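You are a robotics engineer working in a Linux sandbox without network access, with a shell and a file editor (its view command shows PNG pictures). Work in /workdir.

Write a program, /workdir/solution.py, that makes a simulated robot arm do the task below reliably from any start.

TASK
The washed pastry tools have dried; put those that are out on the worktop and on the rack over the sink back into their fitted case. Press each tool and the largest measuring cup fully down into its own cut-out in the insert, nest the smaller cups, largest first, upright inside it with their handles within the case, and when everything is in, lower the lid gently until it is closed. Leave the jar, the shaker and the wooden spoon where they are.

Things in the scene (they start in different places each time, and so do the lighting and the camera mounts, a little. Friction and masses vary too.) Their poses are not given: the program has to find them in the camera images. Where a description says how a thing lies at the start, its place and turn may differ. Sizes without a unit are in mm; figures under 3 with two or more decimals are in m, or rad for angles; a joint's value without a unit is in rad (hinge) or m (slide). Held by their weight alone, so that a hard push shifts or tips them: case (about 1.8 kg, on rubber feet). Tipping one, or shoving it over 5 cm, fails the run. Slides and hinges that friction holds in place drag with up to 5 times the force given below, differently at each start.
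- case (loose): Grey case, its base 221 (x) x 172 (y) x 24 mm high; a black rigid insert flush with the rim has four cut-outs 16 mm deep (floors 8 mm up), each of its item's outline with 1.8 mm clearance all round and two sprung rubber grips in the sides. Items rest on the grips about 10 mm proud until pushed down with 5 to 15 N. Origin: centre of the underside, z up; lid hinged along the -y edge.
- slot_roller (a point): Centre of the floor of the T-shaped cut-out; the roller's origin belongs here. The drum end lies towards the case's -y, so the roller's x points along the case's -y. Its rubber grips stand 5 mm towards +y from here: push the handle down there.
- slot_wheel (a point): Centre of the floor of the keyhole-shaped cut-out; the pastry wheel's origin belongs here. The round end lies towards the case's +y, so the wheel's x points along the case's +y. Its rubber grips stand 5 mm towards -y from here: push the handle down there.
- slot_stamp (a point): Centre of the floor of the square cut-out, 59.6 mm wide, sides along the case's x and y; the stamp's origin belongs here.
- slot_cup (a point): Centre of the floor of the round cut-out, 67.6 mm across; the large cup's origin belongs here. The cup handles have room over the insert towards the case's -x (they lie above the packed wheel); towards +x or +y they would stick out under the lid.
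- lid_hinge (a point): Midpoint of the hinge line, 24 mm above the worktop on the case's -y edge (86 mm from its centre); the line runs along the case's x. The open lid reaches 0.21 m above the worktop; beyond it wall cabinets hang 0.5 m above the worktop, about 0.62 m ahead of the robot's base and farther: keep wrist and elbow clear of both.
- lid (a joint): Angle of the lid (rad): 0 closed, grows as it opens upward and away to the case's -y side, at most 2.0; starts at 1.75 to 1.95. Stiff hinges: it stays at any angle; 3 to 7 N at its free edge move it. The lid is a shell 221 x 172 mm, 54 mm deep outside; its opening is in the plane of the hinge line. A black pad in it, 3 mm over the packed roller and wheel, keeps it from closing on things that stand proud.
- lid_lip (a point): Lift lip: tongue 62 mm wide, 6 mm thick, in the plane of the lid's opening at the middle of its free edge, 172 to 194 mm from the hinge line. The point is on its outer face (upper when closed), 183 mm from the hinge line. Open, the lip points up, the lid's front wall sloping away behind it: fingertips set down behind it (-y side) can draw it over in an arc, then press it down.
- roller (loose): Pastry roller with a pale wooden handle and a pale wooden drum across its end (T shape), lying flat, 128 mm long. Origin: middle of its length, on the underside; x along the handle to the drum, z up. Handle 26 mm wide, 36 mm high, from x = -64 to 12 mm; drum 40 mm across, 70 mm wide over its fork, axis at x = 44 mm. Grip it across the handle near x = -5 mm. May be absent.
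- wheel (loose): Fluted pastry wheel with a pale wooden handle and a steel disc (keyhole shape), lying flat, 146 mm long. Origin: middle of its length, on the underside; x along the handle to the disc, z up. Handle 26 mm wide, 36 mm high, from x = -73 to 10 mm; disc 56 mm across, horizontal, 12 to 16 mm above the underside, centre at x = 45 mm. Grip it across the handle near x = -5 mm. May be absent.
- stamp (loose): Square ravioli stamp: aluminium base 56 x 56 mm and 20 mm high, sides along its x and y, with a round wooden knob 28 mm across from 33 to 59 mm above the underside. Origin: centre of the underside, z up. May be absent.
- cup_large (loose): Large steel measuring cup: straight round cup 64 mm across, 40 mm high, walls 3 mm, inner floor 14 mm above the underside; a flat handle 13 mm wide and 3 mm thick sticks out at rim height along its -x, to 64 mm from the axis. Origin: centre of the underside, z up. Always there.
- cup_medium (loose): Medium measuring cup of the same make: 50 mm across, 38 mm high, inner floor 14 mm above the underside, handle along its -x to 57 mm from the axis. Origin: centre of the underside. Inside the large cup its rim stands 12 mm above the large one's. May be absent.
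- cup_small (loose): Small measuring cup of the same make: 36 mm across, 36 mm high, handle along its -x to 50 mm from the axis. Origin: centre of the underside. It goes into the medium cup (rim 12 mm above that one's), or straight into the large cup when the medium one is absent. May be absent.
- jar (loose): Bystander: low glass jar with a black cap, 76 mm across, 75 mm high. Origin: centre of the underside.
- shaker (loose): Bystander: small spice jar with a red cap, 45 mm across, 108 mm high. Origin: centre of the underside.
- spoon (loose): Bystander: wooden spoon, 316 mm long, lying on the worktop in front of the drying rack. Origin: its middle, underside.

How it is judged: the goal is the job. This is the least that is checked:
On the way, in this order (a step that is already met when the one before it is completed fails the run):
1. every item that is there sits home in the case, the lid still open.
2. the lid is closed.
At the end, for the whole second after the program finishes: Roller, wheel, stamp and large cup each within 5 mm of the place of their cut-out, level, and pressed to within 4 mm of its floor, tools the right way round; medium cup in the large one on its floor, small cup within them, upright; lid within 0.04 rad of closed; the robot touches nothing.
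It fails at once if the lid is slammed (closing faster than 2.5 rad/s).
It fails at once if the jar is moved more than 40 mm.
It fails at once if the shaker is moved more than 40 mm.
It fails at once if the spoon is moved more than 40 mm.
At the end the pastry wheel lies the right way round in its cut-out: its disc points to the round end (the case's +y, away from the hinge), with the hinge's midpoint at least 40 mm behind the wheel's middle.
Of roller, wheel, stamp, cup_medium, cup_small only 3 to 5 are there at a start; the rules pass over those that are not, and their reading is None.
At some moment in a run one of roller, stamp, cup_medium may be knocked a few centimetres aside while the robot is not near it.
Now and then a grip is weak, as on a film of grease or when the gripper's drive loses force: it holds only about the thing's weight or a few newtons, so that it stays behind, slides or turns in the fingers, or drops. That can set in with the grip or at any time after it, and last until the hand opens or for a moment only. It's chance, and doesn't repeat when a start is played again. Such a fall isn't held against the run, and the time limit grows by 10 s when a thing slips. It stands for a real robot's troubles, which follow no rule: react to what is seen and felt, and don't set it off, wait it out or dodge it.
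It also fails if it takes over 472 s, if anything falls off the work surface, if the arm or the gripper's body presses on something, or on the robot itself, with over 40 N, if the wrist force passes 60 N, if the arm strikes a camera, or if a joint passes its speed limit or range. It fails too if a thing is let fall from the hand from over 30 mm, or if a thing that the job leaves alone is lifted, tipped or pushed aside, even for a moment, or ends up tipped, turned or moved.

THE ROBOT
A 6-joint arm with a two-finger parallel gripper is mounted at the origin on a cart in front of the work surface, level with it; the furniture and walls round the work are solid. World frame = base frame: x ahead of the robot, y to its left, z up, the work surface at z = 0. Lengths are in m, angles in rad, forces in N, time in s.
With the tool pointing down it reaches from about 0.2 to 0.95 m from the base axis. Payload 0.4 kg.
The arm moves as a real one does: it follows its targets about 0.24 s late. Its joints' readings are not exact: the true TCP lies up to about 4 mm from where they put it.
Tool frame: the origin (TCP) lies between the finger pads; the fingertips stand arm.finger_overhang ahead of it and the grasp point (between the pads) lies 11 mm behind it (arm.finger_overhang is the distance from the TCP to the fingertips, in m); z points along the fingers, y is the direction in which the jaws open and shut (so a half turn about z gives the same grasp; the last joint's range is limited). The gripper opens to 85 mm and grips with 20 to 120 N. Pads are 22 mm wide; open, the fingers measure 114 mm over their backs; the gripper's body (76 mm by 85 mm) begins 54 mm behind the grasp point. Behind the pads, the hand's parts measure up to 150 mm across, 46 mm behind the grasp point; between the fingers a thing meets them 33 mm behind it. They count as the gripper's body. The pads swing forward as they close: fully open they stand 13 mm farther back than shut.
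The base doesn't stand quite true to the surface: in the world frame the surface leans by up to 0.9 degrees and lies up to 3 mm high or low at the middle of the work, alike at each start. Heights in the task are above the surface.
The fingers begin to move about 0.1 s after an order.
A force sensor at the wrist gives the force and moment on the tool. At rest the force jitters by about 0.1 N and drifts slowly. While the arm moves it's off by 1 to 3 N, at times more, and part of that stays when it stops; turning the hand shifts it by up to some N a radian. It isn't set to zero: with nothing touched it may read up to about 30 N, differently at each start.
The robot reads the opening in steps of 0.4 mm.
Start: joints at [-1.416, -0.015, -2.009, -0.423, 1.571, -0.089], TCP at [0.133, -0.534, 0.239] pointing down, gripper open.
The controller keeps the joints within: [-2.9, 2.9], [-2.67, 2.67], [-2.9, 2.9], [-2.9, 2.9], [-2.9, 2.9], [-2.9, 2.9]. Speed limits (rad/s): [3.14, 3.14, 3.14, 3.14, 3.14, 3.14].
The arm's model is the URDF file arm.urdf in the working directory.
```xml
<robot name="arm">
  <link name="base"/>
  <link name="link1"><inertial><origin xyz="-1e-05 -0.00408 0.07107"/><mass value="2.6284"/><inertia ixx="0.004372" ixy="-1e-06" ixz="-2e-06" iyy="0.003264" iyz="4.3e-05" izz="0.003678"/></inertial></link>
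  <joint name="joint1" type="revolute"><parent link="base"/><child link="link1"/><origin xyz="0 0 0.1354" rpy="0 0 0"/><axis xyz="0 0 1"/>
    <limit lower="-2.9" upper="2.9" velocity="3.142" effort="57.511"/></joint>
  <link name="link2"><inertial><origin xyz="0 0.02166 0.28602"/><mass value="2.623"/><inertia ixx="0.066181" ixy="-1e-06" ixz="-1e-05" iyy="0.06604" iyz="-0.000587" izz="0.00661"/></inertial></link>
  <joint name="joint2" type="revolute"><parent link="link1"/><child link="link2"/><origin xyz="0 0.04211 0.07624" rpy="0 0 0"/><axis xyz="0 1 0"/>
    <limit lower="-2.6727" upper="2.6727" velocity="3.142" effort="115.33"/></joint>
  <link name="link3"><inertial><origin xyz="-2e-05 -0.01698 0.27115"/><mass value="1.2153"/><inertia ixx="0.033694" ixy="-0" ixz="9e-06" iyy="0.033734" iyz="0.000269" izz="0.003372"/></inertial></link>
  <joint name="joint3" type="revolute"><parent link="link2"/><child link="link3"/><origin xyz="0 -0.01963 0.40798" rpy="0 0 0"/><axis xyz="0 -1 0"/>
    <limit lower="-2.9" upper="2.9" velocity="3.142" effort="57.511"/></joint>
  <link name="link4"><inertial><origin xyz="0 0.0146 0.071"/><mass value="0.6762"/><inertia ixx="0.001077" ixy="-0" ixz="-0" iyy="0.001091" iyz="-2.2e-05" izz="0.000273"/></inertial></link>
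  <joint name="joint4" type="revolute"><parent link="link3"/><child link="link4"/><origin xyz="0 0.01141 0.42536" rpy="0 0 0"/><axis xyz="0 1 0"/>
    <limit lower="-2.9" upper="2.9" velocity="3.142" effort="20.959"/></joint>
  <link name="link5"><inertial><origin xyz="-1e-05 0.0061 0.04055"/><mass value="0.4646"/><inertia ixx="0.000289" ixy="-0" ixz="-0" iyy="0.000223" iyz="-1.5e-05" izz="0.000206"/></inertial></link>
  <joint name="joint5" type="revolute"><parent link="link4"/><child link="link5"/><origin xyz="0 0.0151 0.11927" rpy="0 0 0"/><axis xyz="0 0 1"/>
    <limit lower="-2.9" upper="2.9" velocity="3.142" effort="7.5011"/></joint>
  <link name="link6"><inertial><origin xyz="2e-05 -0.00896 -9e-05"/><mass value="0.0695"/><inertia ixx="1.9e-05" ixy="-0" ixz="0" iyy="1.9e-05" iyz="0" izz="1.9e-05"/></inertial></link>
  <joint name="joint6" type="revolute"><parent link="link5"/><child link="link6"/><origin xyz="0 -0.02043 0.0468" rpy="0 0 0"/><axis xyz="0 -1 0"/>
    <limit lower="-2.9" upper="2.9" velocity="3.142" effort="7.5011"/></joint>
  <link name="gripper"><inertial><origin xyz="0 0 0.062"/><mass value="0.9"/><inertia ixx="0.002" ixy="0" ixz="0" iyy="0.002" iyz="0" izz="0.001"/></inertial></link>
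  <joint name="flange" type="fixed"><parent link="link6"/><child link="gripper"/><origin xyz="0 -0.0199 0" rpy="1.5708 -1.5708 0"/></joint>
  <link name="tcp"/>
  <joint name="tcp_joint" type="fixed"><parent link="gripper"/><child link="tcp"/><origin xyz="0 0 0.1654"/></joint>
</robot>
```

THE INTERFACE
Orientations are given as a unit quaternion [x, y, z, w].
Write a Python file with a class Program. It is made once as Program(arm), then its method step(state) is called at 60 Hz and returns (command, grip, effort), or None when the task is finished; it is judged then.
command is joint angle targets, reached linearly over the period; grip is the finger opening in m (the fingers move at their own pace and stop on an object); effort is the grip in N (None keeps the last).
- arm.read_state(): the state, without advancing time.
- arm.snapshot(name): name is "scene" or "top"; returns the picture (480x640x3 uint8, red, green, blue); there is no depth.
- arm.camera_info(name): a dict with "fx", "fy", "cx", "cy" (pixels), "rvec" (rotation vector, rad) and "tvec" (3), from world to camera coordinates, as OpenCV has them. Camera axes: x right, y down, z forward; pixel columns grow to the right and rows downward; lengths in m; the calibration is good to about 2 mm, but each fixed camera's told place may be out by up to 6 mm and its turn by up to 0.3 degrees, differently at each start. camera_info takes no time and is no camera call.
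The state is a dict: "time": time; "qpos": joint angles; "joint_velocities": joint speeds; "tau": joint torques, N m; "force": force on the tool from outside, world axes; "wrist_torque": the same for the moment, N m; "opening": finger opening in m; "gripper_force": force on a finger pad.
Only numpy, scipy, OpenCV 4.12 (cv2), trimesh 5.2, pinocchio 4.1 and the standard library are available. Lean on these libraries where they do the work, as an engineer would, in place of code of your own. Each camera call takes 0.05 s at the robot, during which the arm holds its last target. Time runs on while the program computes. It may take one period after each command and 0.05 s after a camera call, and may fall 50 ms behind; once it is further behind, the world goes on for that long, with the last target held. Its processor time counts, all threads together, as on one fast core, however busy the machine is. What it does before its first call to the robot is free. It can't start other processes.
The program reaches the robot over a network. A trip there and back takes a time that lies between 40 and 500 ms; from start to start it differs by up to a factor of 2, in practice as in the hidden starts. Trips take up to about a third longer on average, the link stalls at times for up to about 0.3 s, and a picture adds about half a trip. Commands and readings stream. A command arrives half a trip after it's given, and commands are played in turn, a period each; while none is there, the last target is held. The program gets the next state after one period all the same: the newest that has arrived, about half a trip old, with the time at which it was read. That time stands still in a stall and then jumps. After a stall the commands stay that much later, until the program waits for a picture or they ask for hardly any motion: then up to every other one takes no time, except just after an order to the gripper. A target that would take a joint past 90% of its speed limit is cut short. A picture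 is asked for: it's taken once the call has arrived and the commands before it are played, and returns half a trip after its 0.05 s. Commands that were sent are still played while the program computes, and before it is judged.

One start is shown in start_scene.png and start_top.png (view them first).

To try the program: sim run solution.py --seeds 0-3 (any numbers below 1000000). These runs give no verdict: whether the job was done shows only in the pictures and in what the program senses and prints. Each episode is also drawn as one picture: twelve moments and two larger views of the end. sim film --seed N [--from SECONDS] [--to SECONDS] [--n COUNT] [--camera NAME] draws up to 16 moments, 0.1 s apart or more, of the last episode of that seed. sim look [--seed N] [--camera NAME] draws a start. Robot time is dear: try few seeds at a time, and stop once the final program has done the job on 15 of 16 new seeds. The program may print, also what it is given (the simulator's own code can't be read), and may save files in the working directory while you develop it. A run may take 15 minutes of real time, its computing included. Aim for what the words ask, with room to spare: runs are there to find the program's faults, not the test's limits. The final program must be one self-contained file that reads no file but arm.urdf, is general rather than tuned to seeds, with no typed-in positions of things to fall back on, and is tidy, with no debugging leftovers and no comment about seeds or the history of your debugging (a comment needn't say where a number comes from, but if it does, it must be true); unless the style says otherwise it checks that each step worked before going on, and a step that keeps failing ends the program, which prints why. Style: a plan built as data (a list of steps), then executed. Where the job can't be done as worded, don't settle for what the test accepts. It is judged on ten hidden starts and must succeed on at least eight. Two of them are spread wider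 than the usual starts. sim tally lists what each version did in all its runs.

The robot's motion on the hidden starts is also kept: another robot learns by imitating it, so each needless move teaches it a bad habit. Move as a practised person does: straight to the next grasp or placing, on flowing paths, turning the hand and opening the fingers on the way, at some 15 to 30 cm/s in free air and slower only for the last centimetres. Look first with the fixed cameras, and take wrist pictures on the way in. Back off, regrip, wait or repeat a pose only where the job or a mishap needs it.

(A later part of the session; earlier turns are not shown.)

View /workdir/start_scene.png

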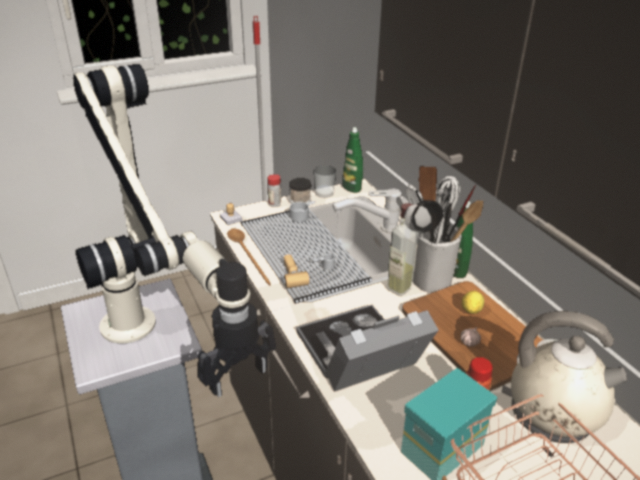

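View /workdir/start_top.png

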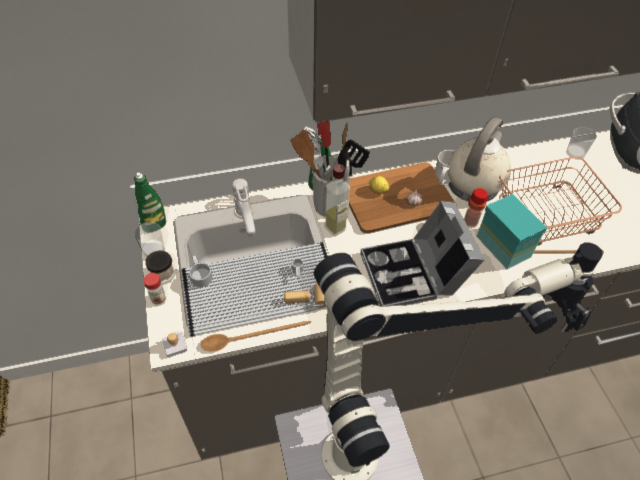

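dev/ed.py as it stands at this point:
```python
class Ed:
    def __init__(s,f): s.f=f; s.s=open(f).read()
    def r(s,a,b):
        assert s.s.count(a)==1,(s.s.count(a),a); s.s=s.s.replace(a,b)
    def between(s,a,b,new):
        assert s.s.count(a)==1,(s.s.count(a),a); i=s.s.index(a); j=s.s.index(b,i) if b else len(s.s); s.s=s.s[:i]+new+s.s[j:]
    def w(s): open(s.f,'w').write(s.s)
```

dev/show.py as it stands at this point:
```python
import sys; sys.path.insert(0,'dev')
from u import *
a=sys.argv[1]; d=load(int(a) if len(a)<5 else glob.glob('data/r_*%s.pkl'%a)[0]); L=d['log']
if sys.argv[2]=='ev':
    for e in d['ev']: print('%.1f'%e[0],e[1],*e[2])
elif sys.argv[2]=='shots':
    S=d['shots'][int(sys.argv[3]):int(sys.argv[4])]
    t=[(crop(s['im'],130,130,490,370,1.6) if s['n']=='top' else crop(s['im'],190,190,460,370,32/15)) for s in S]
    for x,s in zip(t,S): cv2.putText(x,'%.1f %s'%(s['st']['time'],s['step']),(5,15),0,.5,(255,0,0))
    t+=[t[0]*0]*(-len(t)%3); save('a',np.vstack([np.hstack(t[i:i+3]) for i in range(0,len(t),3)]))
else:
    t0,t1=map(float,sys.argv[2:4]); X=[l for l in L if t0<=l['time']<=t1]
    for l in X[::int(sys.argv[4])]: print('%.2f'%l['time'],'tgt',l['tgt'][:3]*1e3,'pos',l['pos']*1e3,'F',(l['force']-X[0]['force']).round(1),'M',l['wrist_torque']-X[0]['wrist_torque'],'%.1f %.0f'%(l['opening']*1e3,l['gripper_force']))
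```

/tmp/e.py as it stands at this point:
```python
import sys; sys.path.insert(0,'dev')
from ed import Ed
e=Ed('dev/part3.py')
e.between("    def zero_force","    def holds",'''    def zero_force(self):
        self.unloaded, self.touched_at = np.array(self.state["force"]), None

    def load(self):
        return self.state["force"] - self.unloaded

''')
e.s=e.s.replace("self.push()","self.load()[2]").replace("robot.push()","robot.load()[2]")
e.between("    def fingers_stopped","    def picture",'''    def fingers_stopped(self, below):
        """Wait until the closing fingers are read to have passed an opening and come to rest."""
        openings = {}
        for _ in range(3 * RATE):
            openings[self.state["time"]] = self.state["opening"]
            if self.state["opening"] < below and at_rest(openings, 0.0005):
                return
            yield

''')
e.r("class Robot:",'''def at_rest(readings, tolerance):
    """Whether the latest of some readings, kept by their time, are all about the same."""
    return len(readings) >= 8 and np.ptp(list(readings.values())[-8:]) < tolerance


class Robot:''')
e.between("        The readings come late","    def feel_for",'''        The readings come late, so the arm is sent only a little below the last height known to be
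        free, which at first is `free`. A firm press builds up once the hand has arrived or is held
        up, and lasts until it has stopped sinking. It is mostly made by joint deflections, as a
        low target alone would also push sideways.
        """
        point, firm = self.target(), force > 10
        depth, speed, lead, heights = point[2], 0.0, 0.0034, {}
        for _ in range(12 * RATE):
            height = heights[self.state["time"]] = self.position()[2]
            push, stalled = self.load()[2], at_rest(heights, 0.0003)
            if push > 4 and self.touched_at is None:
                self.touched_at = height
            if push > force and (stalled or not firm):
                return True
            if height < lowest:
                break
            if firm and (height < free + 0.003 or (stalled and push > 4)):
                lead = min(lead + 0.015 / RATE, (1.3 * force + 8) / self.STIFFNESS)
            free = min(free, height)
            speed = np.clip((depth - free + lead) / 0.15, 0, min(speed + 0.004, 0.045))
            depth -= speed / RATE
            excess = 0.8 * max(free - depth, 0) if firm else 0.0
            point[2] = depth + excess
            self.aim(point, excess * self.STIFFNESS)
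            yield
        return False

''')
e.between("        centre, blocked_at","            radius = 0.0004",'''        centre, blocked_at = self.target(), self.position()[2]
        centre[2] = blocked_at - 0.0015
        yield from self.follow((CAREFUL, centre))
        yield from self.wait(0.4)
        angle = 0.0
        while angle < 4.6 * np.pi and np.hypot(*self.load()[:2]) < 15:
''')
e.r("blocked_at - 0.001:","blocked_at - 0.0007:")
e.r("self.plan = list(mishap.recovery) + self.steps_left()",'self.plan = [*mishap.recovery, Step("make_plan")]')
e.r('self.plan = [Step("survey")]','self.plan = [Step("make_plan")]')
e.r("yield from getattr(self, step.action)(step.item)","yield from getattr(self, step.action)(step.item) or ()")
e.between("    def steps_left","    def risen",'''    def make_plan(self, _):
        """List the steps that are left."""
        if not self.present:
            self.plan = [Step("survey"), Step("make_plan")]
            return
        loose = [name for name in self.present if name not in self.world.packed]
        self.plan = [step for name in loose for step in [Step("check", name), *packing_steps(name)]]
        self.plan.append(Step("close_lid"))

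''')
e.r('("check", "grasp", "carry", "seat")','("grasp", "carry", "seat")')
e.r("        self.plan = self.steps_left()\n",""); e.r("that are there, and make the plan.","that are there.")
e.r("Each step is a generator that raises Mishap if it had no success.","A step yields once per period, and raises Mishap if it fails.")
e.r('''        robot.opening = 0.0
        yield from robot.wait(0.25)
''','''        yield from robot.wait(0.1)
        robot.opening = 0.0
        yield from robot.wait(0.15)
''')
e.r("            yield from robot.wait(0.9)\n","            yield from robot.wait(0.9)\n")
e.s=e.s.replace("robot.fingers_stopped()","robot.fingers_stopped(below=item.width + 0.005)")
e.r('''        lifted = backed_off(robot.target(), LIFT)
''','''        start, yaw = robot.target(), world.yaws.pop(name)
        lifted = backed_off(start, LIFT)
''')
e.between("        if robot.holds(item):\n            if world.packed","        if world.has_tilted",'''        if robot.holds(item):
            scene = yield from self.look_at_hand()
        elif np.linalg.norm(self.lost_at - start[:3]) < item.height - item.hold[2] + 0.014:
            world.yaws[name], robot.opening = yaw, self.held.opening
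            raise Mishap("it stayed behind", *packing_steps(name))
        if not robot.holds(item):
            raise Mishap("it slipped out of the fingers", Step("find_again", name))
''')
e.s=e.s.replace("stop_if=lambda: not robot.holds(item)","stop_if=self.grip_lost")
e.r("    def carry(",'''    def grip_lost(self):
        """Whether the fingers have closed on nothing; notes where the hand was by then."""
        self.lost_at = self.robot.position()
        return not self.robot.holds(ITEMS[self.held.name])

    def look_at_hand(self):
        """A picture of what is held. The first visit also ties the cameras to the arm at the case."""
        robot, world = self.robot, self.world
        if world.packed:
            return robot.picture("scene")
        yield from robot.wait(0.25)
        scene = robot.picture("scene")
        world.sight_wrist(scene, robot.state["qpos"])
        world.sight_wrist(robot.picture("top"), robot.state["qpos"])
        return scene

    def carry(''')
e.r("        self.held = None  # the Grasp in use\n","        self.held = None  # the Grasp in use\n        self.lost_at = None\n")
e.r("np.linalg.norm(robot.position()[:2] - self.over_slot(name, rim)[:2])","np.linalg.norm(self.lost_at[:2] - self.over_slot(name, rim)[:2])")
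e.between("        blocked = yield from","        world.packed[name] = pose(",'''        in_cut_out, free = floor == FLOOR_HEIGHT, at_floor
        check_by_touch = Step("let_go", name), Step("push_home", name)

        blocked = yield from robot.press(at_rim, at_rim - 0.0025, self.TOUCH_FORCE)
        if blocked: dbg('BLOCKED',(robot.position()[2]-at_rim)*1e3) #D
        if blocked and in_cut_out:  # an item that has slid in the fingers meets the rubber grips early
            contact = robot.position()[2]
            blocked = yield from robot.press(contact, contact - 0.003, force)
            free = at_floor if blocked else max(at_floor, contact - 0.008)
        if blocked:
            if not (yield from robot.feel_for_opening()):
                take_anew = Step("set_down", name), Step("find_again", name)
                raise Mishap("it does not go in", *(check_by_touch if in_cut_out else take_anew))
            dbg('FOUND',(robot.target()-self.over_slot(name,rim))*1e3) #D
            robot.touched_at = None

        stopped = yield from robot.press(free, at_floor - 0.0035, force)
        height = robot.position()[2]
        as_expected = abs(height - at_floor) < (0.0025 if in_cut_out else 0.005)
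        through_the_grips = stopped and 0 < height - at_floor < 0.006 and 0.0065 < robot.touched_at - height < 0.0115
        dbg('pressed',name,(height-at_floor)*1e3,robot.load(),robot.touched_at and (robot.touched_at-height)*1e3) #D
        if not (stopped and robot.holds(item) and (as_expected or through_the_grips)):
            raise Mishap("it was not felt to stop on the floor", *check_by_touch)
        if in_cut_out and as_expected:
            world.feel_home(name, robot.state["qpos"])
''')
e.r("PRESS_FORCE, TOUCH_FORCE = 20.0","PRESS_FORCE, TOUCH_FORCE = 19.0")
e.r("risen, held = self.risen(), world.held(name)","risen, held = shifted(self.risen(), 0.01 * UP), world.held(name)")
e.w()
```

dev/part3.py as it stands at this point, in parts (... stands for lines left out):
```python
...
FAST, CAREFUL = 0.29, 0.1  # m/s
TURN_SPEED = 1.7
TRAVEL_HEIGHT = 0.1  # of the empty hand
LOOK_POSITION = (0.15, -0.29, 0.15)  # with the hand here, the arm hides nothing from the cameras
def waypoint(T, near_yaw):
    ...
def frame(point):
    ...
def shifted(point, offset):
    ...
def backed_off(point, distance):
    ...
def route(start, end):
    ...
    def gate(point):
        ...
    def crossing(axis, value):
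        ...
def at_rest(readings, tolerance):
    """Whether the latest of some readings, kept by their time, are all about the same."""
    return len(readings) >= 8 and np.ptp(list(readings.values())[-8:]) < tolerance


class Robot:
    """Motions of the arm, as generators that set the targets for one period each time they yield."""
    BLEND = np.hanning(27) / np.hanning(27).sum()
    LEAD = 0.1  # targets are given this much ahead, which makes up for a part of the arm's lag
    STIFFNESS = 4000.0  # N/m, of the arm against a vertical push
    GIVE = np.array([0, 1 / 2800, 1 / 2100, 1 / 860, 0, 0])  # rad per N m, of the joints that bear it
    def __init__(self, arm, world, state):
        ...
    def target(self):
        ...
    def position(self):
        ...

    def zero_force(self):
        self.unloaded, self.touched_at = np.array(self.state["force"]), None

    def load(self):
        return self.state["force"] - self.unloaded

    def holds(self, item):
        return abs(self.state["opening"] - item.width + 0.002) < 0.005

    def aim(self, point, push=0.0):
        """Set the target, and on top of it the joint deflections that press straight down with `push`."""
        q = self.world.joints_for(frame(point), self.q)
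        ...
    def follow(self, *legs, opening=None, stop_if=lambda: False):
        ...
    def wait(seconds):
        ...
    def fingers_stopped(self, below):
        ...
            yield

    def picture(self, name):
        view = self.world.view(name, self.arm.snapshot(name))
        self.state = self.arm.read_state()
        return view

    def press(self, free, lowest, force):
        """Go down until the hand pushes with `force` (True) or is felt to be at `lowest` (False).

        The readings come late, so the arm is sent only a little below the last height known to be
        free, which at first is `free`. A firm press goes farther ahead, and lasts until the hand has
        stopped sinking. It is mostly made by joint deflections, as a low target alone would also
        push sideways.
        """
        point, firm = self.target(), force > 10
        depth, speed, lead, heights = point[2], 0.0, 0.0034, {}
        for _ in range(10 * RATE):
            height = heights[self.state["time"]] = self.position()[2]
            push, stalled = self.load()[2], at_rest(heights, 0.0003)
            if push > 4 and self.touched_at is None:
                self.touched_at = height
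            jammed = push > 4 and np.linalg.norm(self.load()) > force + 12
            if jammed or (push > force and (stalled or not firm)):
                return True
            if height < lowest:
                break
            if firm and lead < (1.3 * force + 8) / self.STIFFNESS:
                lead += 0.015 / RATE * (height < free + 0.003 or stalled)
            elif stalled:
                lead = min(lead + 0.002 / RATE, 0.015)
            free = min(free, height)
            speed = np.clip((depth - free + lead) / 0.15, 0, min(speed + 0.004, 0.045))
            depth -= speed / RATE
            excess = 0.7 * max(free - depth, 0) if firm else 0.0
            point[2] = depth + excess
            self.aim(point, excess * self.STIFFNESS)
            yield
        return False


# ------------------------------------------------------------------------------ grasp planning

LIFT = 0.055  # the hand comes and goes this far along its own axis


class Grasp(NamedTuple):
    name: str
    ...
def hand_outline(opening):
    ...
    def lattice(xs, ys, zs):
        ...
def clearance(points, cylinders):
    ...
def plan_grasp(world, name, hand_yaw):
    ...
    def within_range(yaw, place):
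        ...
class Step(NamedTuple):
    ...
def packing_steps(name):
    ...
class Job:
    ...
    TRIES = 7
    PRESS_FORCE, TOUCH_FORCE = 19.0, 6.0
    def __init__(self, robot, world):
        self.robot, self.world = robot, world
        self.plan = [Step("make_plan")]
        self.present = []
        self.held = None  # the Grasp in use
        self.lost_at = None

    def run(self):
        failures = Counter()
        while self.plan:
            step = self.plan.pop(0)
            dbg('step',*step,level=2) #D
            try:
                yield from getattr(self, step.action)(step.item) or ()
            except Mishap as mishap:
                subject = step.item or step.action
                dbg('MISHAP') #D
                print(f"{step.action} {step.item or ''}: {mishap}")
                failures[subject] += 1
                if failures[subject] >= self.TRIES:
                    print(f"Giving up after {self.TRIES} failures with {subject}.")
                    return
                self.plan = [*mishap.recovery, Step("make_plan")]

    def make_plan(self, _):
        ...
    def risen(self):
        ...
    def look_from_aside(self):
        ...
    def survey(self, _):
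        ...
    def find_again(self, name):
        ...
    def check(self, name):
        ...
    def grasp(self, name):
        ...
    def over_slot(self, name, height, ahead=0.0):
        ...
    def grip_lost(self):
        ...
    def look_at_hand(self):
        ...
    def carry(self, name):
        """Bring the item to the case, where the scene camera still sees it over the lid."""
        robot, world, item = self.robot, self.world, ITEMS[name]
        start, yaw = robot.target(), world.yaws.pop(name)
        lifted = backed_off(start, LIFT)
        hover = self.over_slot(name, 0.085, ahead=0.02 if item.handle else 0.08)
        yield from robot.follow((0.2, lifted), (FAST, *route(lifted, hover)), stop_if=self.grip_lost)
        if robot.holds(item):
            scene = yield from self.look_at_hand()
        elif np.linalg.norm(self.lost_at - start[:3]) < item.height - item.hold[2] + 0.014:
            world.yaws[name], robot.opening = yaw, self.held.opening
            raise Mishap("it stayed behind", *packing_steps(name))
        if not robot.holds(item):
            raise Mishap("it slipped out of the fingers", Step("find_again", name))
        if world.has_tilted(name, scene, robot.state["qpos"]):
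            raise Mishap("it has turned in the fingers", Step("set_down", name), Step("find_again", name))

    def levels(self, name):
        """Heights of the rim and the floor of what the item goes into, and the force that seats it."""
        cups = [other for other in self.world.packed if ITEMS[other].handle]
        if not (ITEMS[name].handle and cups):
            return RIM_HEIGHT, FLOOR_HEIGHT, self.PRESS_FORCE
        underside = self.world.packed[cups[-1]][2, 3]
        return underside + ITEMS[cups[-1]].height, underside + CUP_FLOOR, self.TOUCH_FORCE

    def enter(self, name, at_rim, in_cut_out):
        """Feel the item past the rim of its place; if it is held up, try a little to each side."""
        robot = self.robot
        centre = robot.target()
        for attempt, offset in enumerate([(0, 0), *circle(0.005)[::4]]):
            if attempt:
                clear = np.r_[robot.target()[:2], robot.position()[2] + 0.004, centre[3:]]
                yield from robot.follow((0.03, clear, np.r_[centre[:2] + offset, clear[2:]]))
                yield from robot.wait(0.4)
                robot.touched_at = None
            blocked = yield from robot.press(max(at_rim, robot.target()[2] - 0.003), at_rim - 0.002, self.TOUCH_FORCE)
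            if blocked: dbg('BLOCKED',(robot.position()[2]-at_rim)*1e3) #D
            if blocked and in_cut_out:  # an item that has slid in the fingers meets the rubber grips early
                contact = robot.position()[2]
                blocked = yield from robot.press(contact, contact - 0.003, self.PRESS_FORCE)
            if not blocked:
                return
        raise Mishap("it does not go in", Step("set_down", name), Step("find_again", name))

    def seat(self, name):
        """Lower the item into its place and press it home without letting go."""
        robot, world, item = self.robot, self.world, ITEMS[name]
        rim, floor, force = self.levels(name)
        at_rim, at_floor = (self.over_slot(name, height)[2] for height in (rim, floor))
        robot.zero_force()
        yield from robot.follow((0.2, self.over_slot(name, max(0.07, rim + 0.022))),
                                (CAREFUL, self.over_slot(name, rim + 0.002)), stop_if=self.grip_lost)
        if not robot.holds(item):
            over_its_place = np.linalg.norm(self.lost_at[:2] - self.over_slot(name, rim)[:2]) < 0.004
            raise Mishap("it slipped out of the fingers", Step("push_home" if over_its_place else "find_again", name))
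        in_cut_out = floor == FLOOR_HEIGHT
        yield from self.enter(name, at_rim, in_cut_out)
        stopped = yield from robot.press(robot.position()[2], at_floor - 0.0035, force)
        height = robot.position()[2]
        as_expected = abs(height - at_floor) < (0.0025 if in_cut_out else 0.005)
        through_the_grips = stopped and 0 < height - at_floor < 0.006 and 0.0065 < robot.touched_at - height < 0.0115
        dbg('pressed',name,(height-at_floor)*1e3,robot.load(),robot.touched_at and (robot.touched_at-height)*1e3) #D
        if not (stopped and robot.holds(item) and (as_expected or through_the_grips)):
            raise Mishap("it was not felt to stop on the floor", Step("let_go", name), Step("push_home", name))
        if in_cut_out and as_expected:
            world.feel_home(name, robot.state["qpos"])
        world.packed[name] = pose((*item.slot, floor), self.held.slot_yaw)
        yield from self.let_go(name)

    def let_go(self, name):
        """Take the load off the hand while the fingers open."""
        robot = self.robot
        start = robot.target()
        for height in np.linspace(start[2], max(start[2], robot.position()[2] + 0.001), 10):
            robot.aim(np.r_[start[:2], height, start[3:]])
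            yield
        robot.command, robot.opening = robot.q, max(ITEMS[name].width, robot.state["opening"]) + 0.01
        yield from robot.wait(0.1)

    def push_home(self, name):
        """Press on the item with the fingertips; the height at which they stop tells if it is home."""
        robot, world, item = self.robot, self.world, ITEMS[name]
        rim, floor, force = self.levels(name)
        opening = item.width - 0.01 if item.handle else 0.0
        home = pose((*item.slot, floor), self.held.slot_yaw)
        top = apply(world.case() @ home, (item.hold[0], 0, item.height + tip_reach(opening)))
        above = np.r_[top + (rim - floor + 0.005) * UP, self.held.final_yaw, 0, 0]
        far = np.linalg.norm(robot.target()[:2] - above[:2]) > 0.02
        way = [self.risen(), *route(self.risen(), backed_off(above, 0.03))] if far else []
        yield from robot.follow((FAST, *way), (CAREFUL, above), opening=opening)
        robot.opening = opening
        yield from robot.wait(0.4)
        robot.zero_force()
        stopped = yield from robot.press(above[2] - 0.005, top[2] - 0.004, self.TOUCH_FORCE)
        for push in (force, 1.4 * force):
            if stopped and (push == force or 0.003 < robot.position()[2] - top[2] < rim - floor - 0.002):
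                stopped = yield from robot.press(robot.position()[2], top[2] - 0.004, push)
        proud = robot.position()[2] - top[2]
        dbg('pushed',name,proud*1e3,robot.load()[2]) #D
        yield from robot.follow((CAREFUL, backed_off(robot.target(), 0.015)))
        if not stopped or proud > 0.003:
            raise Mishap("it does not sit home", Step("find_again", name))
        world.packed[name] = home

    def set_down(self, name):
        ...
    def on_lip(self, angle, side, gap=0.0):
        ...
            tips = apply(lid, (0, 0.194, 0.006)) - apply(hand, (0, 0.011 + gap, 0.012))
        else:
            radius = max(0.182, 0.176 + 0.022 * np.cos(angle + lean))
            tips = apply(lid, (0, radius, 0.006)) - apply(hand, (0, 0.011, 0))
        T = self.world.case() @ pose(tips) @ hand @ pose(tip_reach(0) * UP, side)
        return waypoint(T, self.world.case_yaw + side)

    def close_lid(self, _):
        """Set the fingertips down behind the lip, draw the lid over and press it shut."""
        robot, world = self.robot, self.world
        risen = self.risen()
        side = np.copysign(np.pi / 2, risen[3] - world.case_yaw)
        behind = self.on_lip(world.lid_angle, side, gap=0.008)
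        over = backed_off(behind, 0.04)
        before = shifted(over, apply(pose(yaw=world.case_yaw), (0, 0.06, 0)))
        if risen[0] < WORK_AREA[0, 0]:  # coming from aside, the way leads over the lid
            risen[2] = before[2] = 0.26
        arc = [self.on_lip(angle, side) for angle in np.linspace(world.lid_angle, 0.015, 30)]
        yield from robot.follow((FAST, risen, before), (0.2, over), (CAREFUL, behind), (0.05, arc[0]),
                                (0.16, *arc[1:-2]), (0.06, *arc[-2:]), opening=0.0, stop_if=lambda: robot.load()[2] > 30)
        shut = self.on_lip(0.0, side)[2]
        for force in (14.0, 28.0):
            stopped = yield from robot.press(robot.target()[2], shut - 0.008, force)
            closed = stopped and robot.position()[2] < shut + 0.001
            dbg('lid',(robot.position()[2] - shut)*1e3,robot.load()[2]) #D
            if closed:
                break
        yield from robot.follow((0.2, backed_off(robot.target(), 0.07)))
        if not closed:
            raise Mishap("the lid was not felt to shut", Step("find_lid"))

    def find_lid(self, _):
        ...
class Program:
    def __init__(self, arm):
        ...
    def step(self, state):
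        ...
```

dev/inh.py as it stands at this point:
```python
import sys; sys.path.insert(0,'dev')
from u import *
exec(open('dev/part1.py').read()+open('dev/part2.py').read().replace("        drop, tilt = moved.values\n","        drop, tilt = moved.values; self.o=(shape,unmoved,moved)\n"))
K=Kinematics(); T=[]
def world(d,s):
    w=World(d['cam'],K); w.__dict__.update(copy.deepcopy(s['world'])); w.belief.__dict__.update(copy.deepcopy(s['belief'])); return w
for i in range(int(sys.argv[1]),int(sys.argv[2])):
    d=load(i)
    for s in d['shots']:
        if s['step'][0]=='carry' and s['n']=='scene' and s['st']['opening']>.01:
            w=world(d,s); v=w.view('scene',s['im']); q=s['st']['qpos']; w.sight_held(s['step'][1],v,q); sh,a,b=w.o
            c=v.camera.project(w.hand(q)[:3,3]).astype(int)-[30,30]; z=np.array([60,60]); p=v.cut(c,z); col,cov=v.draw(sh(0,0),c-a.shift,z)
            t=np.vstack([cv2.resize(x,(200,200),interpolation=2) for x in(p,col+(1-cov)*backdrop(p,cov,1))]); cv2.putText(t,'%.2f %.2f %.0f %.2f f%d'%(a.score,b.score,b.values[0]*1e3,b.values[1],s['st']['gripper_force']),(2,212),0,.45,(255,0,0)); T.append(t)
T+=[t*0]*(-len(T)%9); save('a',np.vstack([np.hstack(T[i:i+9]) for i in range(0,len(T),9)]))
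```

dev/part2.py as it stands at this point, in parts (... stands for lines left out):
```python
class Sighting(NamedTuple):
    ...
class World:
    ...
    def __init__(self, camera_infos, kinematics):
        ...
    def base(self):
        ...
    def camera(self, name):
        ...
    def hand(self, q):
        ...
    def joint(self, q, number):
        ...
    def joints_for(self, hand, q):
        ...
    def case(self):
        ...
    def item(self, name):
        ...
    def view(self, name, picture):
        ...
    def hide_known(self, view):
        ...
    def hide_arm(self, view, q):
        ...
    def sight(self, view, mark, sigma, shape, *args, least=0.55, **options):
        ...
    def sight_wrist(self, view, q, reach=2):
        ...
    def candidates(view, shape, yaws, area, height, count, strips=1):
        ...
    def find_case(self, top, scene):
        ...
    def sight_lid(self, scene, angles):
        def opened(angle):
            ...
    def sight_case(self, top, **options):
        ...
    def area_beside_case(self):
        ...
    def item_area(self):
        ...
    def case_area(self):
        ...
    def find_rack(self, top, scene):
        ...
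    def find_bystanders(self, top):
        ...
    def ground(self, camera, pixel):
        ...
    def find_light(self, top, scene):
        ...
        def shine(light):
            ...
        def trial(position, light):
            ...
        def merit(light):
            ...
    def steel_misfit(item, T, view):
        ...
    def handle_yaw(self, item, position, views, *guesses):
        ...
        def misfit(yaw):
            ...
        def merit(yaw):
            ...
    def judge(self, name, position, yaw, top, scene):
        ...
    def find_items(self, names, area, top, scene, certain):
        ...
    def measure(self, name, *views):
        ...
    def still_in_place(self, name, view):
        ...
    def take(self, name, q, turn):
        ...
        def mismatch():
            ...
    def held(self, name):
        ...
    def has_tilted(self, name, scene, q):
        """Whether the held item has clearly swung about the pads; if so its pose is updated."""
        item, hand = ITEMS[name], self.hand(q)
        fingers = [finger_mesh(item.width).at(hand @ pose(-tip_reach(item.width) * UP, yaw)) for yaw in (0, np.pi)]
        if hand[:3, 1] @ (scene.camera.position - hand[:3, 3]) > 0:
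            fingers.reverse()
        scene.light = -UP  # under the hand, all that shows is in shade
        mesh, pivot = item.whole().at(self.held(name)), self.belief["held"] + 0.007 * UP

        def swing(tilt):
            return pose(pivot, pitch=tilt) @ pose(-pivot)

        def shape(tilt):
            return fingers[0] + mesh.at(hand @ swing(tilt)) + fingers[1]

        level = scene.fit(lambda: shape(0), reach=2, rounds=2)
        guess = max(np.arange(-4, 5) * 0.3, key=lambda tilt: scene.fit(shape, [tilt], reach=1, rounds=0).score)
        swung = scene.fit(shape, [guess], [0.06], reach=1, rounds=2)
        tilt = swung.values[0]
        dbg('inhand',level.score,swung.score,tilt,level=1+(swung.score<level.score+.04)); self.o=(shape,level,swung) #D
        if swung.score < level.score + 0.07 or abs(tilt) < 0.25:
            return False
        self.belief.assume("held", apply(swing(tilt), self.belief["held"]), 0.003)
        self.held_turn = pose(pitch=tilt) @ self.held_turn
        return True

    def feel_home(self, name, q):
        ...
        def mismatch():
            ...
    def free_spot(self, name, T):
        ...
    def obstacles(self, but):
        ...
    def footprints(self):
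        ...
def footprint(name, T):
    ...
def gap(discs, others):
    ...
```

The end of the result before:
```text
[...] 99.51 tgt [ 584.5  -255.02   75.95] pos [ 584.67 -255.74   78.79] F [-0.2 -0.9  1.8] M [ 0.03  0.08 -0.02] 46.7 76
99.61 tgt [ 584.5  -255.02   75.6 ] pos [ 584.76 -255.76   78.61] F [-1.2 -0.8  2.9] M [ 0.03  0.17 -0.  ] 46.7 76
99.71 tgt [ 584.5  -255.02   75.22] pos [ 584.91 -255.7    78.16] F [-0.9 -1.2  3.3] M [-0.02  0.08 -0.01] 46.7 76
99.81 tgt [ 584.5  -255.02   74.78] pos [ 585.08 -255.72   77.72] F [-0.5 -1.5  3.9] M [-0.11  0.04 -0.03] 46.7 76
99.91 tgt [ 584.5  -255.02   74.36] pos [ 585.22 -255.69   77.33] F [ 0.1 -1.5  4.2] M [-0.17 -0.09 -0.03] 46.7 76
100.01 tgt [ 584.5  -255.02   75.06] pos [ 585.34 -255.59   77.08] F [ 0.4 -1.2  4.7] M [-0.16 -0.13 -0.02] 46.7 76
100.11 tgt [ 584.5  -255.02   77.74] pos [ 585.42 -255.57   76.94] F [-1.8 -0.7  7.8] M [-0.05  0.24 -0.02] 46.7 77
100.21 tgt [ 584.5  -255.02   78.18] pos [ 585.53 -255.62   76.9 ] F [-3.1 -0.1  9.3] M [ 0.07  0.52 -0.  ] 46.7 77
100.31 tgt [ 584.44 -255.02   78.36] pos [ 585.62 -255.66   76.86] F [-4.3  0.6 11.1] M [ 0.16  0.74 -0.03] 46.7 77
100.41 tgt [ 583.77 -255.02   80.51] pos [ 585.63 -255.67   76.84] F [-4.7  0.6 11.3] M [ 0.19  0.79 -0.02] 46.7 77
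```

```bash
cd /workdir && python3 - <<'E'
import sys; sys.path.insert(0,'dev')
from ed import Ed
e=Ed('dev/part3.py')
e.between("    def enter(self","        if in_cut_out and as_expected",'''    def seat(self, name):
        """Lower the item into its place and press it home without letting go."""
        robot, world, item = self.robot, self.world, ITEMS[name]
        rim, floor, force = self.levels(name)
        at_rim, at_floor = (self.over_slot(name, height)[2] for height in (rim, floor))
        in_cut_out = floor == FLOOR_HEIGHT
        robot.zero_force()
        yield from robot.follow((0.2, self.over_slot(name, max(0.07, rim + 0.022))),
                                (CAREFUL, self.over_slot(name, rim + 0.002)), stop_if=self.grip_lost)
        if not robot.holds(item):
            over_its_place = np.linalg.norm(self.lost_at[:2] - self.over_slot(name, rim)[:2]) < 0.004
            raise Mishap("it slipped out of the fingers", Step("push_home" if over_its_place else "find_again", name))

        for _ in range(5):
            stopped = yield from robot.press(at_rim, at_rim - 0.0015, self.TOUCH_FORCE)
            if in_cut_out or not stopped:
                stopped = yield from robot.press(robot.position()[2], at_floor - 0.0035, force, lead=0.008)
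            height = robot.position()[2]
            sunk = robot.touched_at - height if stopped else 0.0
            caught_on_rim = stopped and height > at_rim - 0.007 and sunk < 0.005
            if not (caught_on_rim and robot.holds(item)):
                break
            print(f"seat {name}: caught on the rim, moving over")
            dbg('BLOCKED',(height-at_rim)*1e3,robot.contact_side(-world.held(name)[2, 3])) #D
            clear = robot.target()
            clear[2] = max(height, at_rim) + 0.003
            aside = -0.0025 * robot.contact_side(below=-world.held(name)[2, 3])
            yield from robot.follow((0.03, clear, shifted(clear, aside)))
            yield from robot.wait(0.6)
            robot.touched_at = None
        else:
            raise Mishap("it does not go in", Step("set_down", name), Step("find_again", name))

        as_expected = abs(height - at_floor) < (0.0025 if in_cut_out else 0.005)
        through_the_grips = 0 < height - at_floor < 0.006 and 0.0065 < sunk < 0.0115  # it slid in the fingers
        dbg('pressed',name,(height-at_floor)*1e3,robot.load(),sunk*1e3) #D
        if not (stopped and robot.holds(item) and (as_expected or through_the_grips)):
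            raise Mishap("it was not felt to stop on the floor", Step("let_go", name), Step("push_home", name))
''')
e.r('''    def holds(self, item):''','''    def contact_side(self, below):
        """The level direction from the hand's axis to a contact that lies `below` the TCP."""
        force, moment = (np.subtract(self.state[key], self.untouched[key]) for key in ("force", "wrist_torque"))
        side = np.cross(UP, moment + (self.SENSOR_HEIGHT + below) * np.cross(UP, force))
        return side / (np.linalg.norm(side) + 1e-9)

    def holds(self, item):''')
e.r('''        self.unloaded, self.touched_at = np.array(self.state["force"]), None
''','''        self.unloaded = np.array(self.state["force"])
        self.untouched, self.touched_at = self.state, None  # the state before a contact, and its height
''')
e.r('''    STIFFNESS = 4000.0''','''    SENSOR_HEIGHT = 0.1654  # over the TCP
    STIFFNESS = 4000.0''')
e.between("    def press(self","# ------------------------------------------------------------------------------ grasp",'''    def press(self, free, lowest, force, lead=0.0034):
        """Go down until the hand pushes with `force` (True) or is felt to be at `lowest` (False).

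        The readings come late, so the arm is sent only `lead` below the last height known to be
        free, which at first is `free`, and slowly more while it is held up. A firm press lasts until
        the hand has stopped sinking. It is mostly made by joint deflections, as a low target alone
        would also push sideways.
        """
        point, firm = self.target(), force > 10
        depth, speed, heights = point[2], 0.0, {}
        for _ in range(10 * RATE):
            height = heights[self.state["time"]] = self.position()[2]
            push, stalled = self.load()[2], at_rest(heights, 0.0003)
            if self.touched_at is None and push < 2:
                self.untouched = self.state
            elif self.touched_at is None and push > 4:
                self.touched_at = height
            jammed = push > 4 and np.linalg.norm(self.load()) > force + 12
            if jammed or (push > force and (stalled or not firm)):
                return True
            if height < lowest:
                break
            if stalled:
                lead = min(lead + 0.002 / RATE, 0.016)
            free = min(free, height)
            speed = np.clip((depth - free + lead) / 0.15, 0, min(speed + 0.004, 0.045))
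            depth -= speed / RATE
            excess = 0.7 * max(free - depth, 0) if firm else 0.0
            point[2] = depth + excess
            self.aim(point, excess * self.STIFFNESS)
            yield
        return False


''')
e.between("        for push in (force, 1.4","        dbg('pushed'",'''        if stopped and floor == FLOOR_HEIGHT:
            stopped = yield from robot.press(robot.position()[2], top[2] - 0.004, 1.25 * force, lead=0.008)
        proud = robot.position()[2] - top[2]
''')
e.r("robot.press(robot.target()[2], shut - 0.008, force)","robot.press(robot.target()[2], shut - 0.008, force, lead=0.006)")
e.r("        failures = Counter()\n","")
e.r("failures[subject] += 1","self.failures[subject] += 1")
e.r("if failures[subject]","if self.failures[subject]")
e.r("        self.present = []\n","        self.present, self.failures = [], Counter()\n")
e.r("if world.has_tilted(","if self.failures[name] < 3 and world.has_tilted(")
e.w()
e=Ed('dev/part2.py'); e.r("abs(tilt) < 0.25","abs(tilt) < 0.3"); e.w()
E
grep -n "def close_lid" -A28 dev/part3.py >/dev/null; python3 dev/show.py -1 145 147.6 6 | cut -c1-120; python3 dev/show.py -1 125.5 130.6 12 | cut -c1-120
```

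```text
145.00 tgt [ 533.66 -184.7    82.19] pos [ 522.21 -223.27  146.09] F [0. 0. 0.] M [0. 0. 0.] 0.0 2
145.10 tgt [ 534.68 -181.41   70.49] pos [ 525.34 -213.77  133.66] F [-1.   0.8  0.6] M [0.03 0.03 0.01] 0.0 2
145.20 tgt [ 535.21 -179.68   62.63] pos [ 528.17 -205.41  120.46] F [-1.   2.   1.6] M [ 0.09  0.   -0.01] 0.0 2
145.30 tgt [ 535.53 -178.65   56.57] pos [ 530.61 -198.26  106.55] F [-0.6  2.1  2.1] M [ 0.11 -0.   -0.01] 0.0 2
145.40 tgt [ 535.77 -177.86   50.8 ] pos [ 532.6  -192.38   92.45] F [-0.3  2.1  3.1] M [ 0.14 -0.05 -0.  ] 0.0 2
145.50 tgt [ 535.93 -177.34   46.41] pos [ 534.03 -188.02   79.91] F [0.3 2.6 3. ] M [ 0.11 -0.15  0.04] -0.0 2
145.60 tgt [ 536.   -177.12   44.53] pos [ 535.12 -184.14   69.81] F [0.7 2.3 2.7] M [ 0.14 -0.27  0.07] -0.0 2
145.70 tgt [ 536.01 -177.09   44.28] pos [ 535.81 -181.44   62.03] F [0.7 2.8 2.8] M [ 0.18 -0.3   0.08] -0.0 2
145.80 tgt [ 536.01 -177.09   44.16] pos [ 536.17 -179.52   55.27] F [1.3 2.7 3.4] M [ 0.19 -0.38  0.08] -0.0 2
145.90 tgt [ 536.01 -177.09   43.71] pos [ 536.31 -178.14   49.83] F [1.5 2.6 3.2] M [ 0.2  -0.44  0.09] -0.0 2
146.00 tgt [ 536.01 -177.09   43.46] pos [ 536.35 -177.42   46.63] F [2.  2.8 3.5] M [ 0.21 -0.47  0.12] -0.0 2
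146.10 tgt [ 536.01 -177.09   43.14] pos [ 536.38 -177.11   45.34] F [1.9 2.8 3.1] M [ 0.24 -0.48  0.12] -0.0 2
146.20 tgt [ 536.01 -177.09   42.76] pos [ 536.38 -177.06   44.81] F [1.9 2.8 3.4] M [ 0.21 -0.49  0.13] -0.0 2
146.30 tgt [ 536.01 -177.09   42.08] pos [ 536.31 -175.98   43.71] F [3.1 4.9 3.3] M [ 0.58 -0.66  0.14] -0.0 1
146.40 tgt [ 536.01 -177.09   41.35] pos [ 536.19 -175.76   43.02] F [3.3 5.1 3.3] M [ 0.61 -0.77  0.16] -0.0 1
146.50 tgt [ 536.01 -177.09   40.68] pos [ 536.05 -175.72   42.38] F [4.6 4.9 3.3] M [ 0.7  -0.93  0.22] -0.0 2
146.60 tgt [ 536.01 -177.09   39.63] pos [ 535.57 -175.34   41.25] F [5.  5.5 3.2] M [ 0.73 -1.01  0.25] -0.0 2
146.70 tgt [ 536.01 -177.09   38.22] pos [ 534.94 -174.79   39.72] F [4.9 6.2 3.7] M [ 0.73 -1.06  0.22] -0.0 2
146.80 tgt [ 536.01 -177.09   37.87] pos [ 535.05 -174.76   39.62] F [3.9 5.6 5.9] M [ 0.6  -0.82  0.19] -0.0 3
146.90 tgt [ 536.01 -177.09   37.56] pos [ 535.22 -174.83   39.41] F [1.8 7.2 9.9] M [ 0.6  -0.3   0.04] -0.0 5
147.00 tgt [ 536.01 -177.08   37.38] pos [ 535.44 -174.89   39.17] F [-1.7  9.  15.4] M [ 0.54  0.45 -0.23] 0.0 8
147.10 tgt [ 536.19 -176.5    38.98] pos [ 535.64 -175.03   38.91] F [-6.2 12.  22.1] M [ 0.72  1.43 -0.57] 0.0 11
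147.20 tgt [ 537.07 -173.63   46.96] pos [ 535.71 -175.05   38.8 ] F [-8.3 12.9 24.9] M [ 0.74  1.83 -0.7 ] 0.0 12
147.30 tgt [ 538.79 -168.05   62.48] pos [ 535.75 -175.09   38.72] F [-9.8 13.7 27.3] M [ 0.72  2.11 -0.79] 0.0 13
147.40 tgt [ 540.8  -161.5    80.69] pos [ 535.79 -175.08   38.7 ] F [-10.6  13.8  27.3] M [ 0.73  2.28 -0.87] 0.0 13
147.50 tgt [ 542.41 -156.28   95.18] pos [ 535.66 -174.92   39.  ] F [-6.4  9.3 17.9] M [ 0.5   1.29 -0.52] 0.0 8
147.60 tgt [ 543.14 -153.89  101.83] pos [ 533.46 -173.05   39.88] F [ 0.3  3.  -0.7] M [ 0.92 -0.43  0.01] 0.0 0
125.50 tgt [ 579.06 -255.24   91.19] pos [ 579.9  -256.62  100.31] F [0. 0. 0.] M [0. 0. 0.] 32.3 73
125.70 tgt [ 579.06 -255.24   89.86] pos [ 579.19 -256.46   95.84] F [ 0.1 -0.2  0.7] M [0.   0.03 0.02] 32.3 73
125.90 tgt [ 579.06 -255.24   89.46] pos [ 578.85 -256.16   92.3 ] F [-0.7  0.1  0.1] M [0.01 0.02 0.03] 32.3 73
126.10 tgt [ 579.06 -255.24   87.97] pos [ 578.93 -255.69   90.3 ] F [-0.2 -0.7  0.8] M [ 0.01  0.02 -0.01] 32.3 73
126.30 tgt [ 579.06 -255.24   86.82] pos [ 579.08 -255.34   89.66] F [ 0.  -0.4  0.7] M [ 0.01 -0.02  0.01] 32.3 73
126.50 tgt [ 579.06 -255.24   85.8 ] pos [ 579.11 -255.23   88.39] F [ 0.2 -0.4  0.5] M [-0. -0.  0.] 32.3 73
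126.70 tgt [ 579.06 -255.24   84.48] pos [ 579.06 -255.21   87.07] F [ 0.  -0.3  0.7] M [ 0.    0.01 -0.  ] 32.3 73
126.90 tgt [ 579.06 -255.24   83.4 ] pos [ 579.1  -255.21   86.09] F [-0.1 -0.1  0.5] M [0.01 0.   0.01] 32.3 73
127.10 tgt [ 579.06 -255.24   82.22] pos [ 579.07 -255.22   84.79] F [-0.1 -0.2  0.8] M [0.02 0.01 0.02] 32.3 73
127.30 tgt [ 579.06 -255.24   81.03] pos [ 579.09 -255.21   83.69] F [ 0.  -0.4  0.4] M [0.01 0.02 0.02] 32.3 73
127.50 tgt [ 579.06 -255.24   79.9 ] pos [ 579.08 -255.21   82.52] F [ 0.1 -0.7  0.4] M [0.01 0.   0.02] 32.3 73
127.70 tgt [ 579.06 -255.24   78.71] pos [ 579.07 -255.21   81.32] F [-0.  -0.3  0.6] M [-0.01 -0.01  0.  ] 32.3 73
127.90 tgt [ 579.06 -255.24   77.56] pos [ 579.08 -255.22   80.19] F [ 0.2 -0.2  0.4] M [ 0.01  0.01 -0.01] 32.3 73
128.10 tgt [ 579.06 -255.24   76.4 ] pos [ 579.08 -255.2    79.03] F [0.  0.1 0.5] M [ 0.03  0.01 -0.01] 32.3 73
128.30 tgt [ 579.06 -255.24   75.23] pos [ 579.09 -255.22   77.87] F [ 0.  -0.1  0.5] M [0.02 0.   0.  ] 32.3 73
128.50 tgt [ 579.06 -255.24   74.07] pos [ 579.07 -255.21   76.68] F [-0.1  0.1  0.6] M [ 0.   -0.01 -0.01] 32.3 73
128.70 tgt [ 579.06 -255.24   72.9 ] pos [ 579.08 -255.2    75.51] F [ 0.2 -0.2  0.5] M [0.01 0.03 0.01] 32.3 73
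128.90 tgt [ 579.06 -255.24   71.73] pos [ 579.07 -255.23   74.36] F [ 0.1 -0.2  0.5] M [ 0.01 -0.    0.01] 32.3 73
129.10 tgt [ 579.06 -255.24   70.57] pos [ 579.07 -255.2    73.19] F [ 0.1 -0.1  0.6] M [ 0.03 -0.02  0.02] 32.3 73
129.30 tgt [ 579.06 -255.24   69.41] pos [ 579.09 -255.21   72.05] F [ 0.3 -0.4  0.6] M [ 0.01 -0.01  0.  ] 32.3 73
129.50 tgt [ 579.06 -255.24   68.24] pos [ 579.08 -255.2    70.85] F [ 0.3 -0.   0.6] M [0.01 0.   0.02] 32.3 73
129.70 tgt [ 579.06 -255.24   67.08] pos [ 579.08 -255.2    69.7 ] F [-0.  -0.1  0.4] M [0.01 0.   0.  ] 32.3 73
129.90 tgt [ 579.06 -255.24   65.91] pos [ 579.08 -255.21   68.53] F [ 0.1 -0.2  0.2] M [-0.    0.03  0.01] 32.3 73
130.10 tgt [ 579.06 -255.24   65.1 ] pos [ 579.63 -255.49   68.29] F [-0.5 -0.   4. ] M [0.06 0.14 0.01] 32.3 74
130.30 tgt [ 579.06 -255.24   67.8 ] pos [ 580.22 -255.82   68.23] F [-1.5  0.1  8.1] M [0.14 0.3  0.01] 32.3 74
130.50 tgt [ 579.06 -255.24   69.38] pos [ 580.7  -256.01   68.18] F [-1.9  0.7 10.3] M [0.22 0.38 0.02] 32.3 74
```

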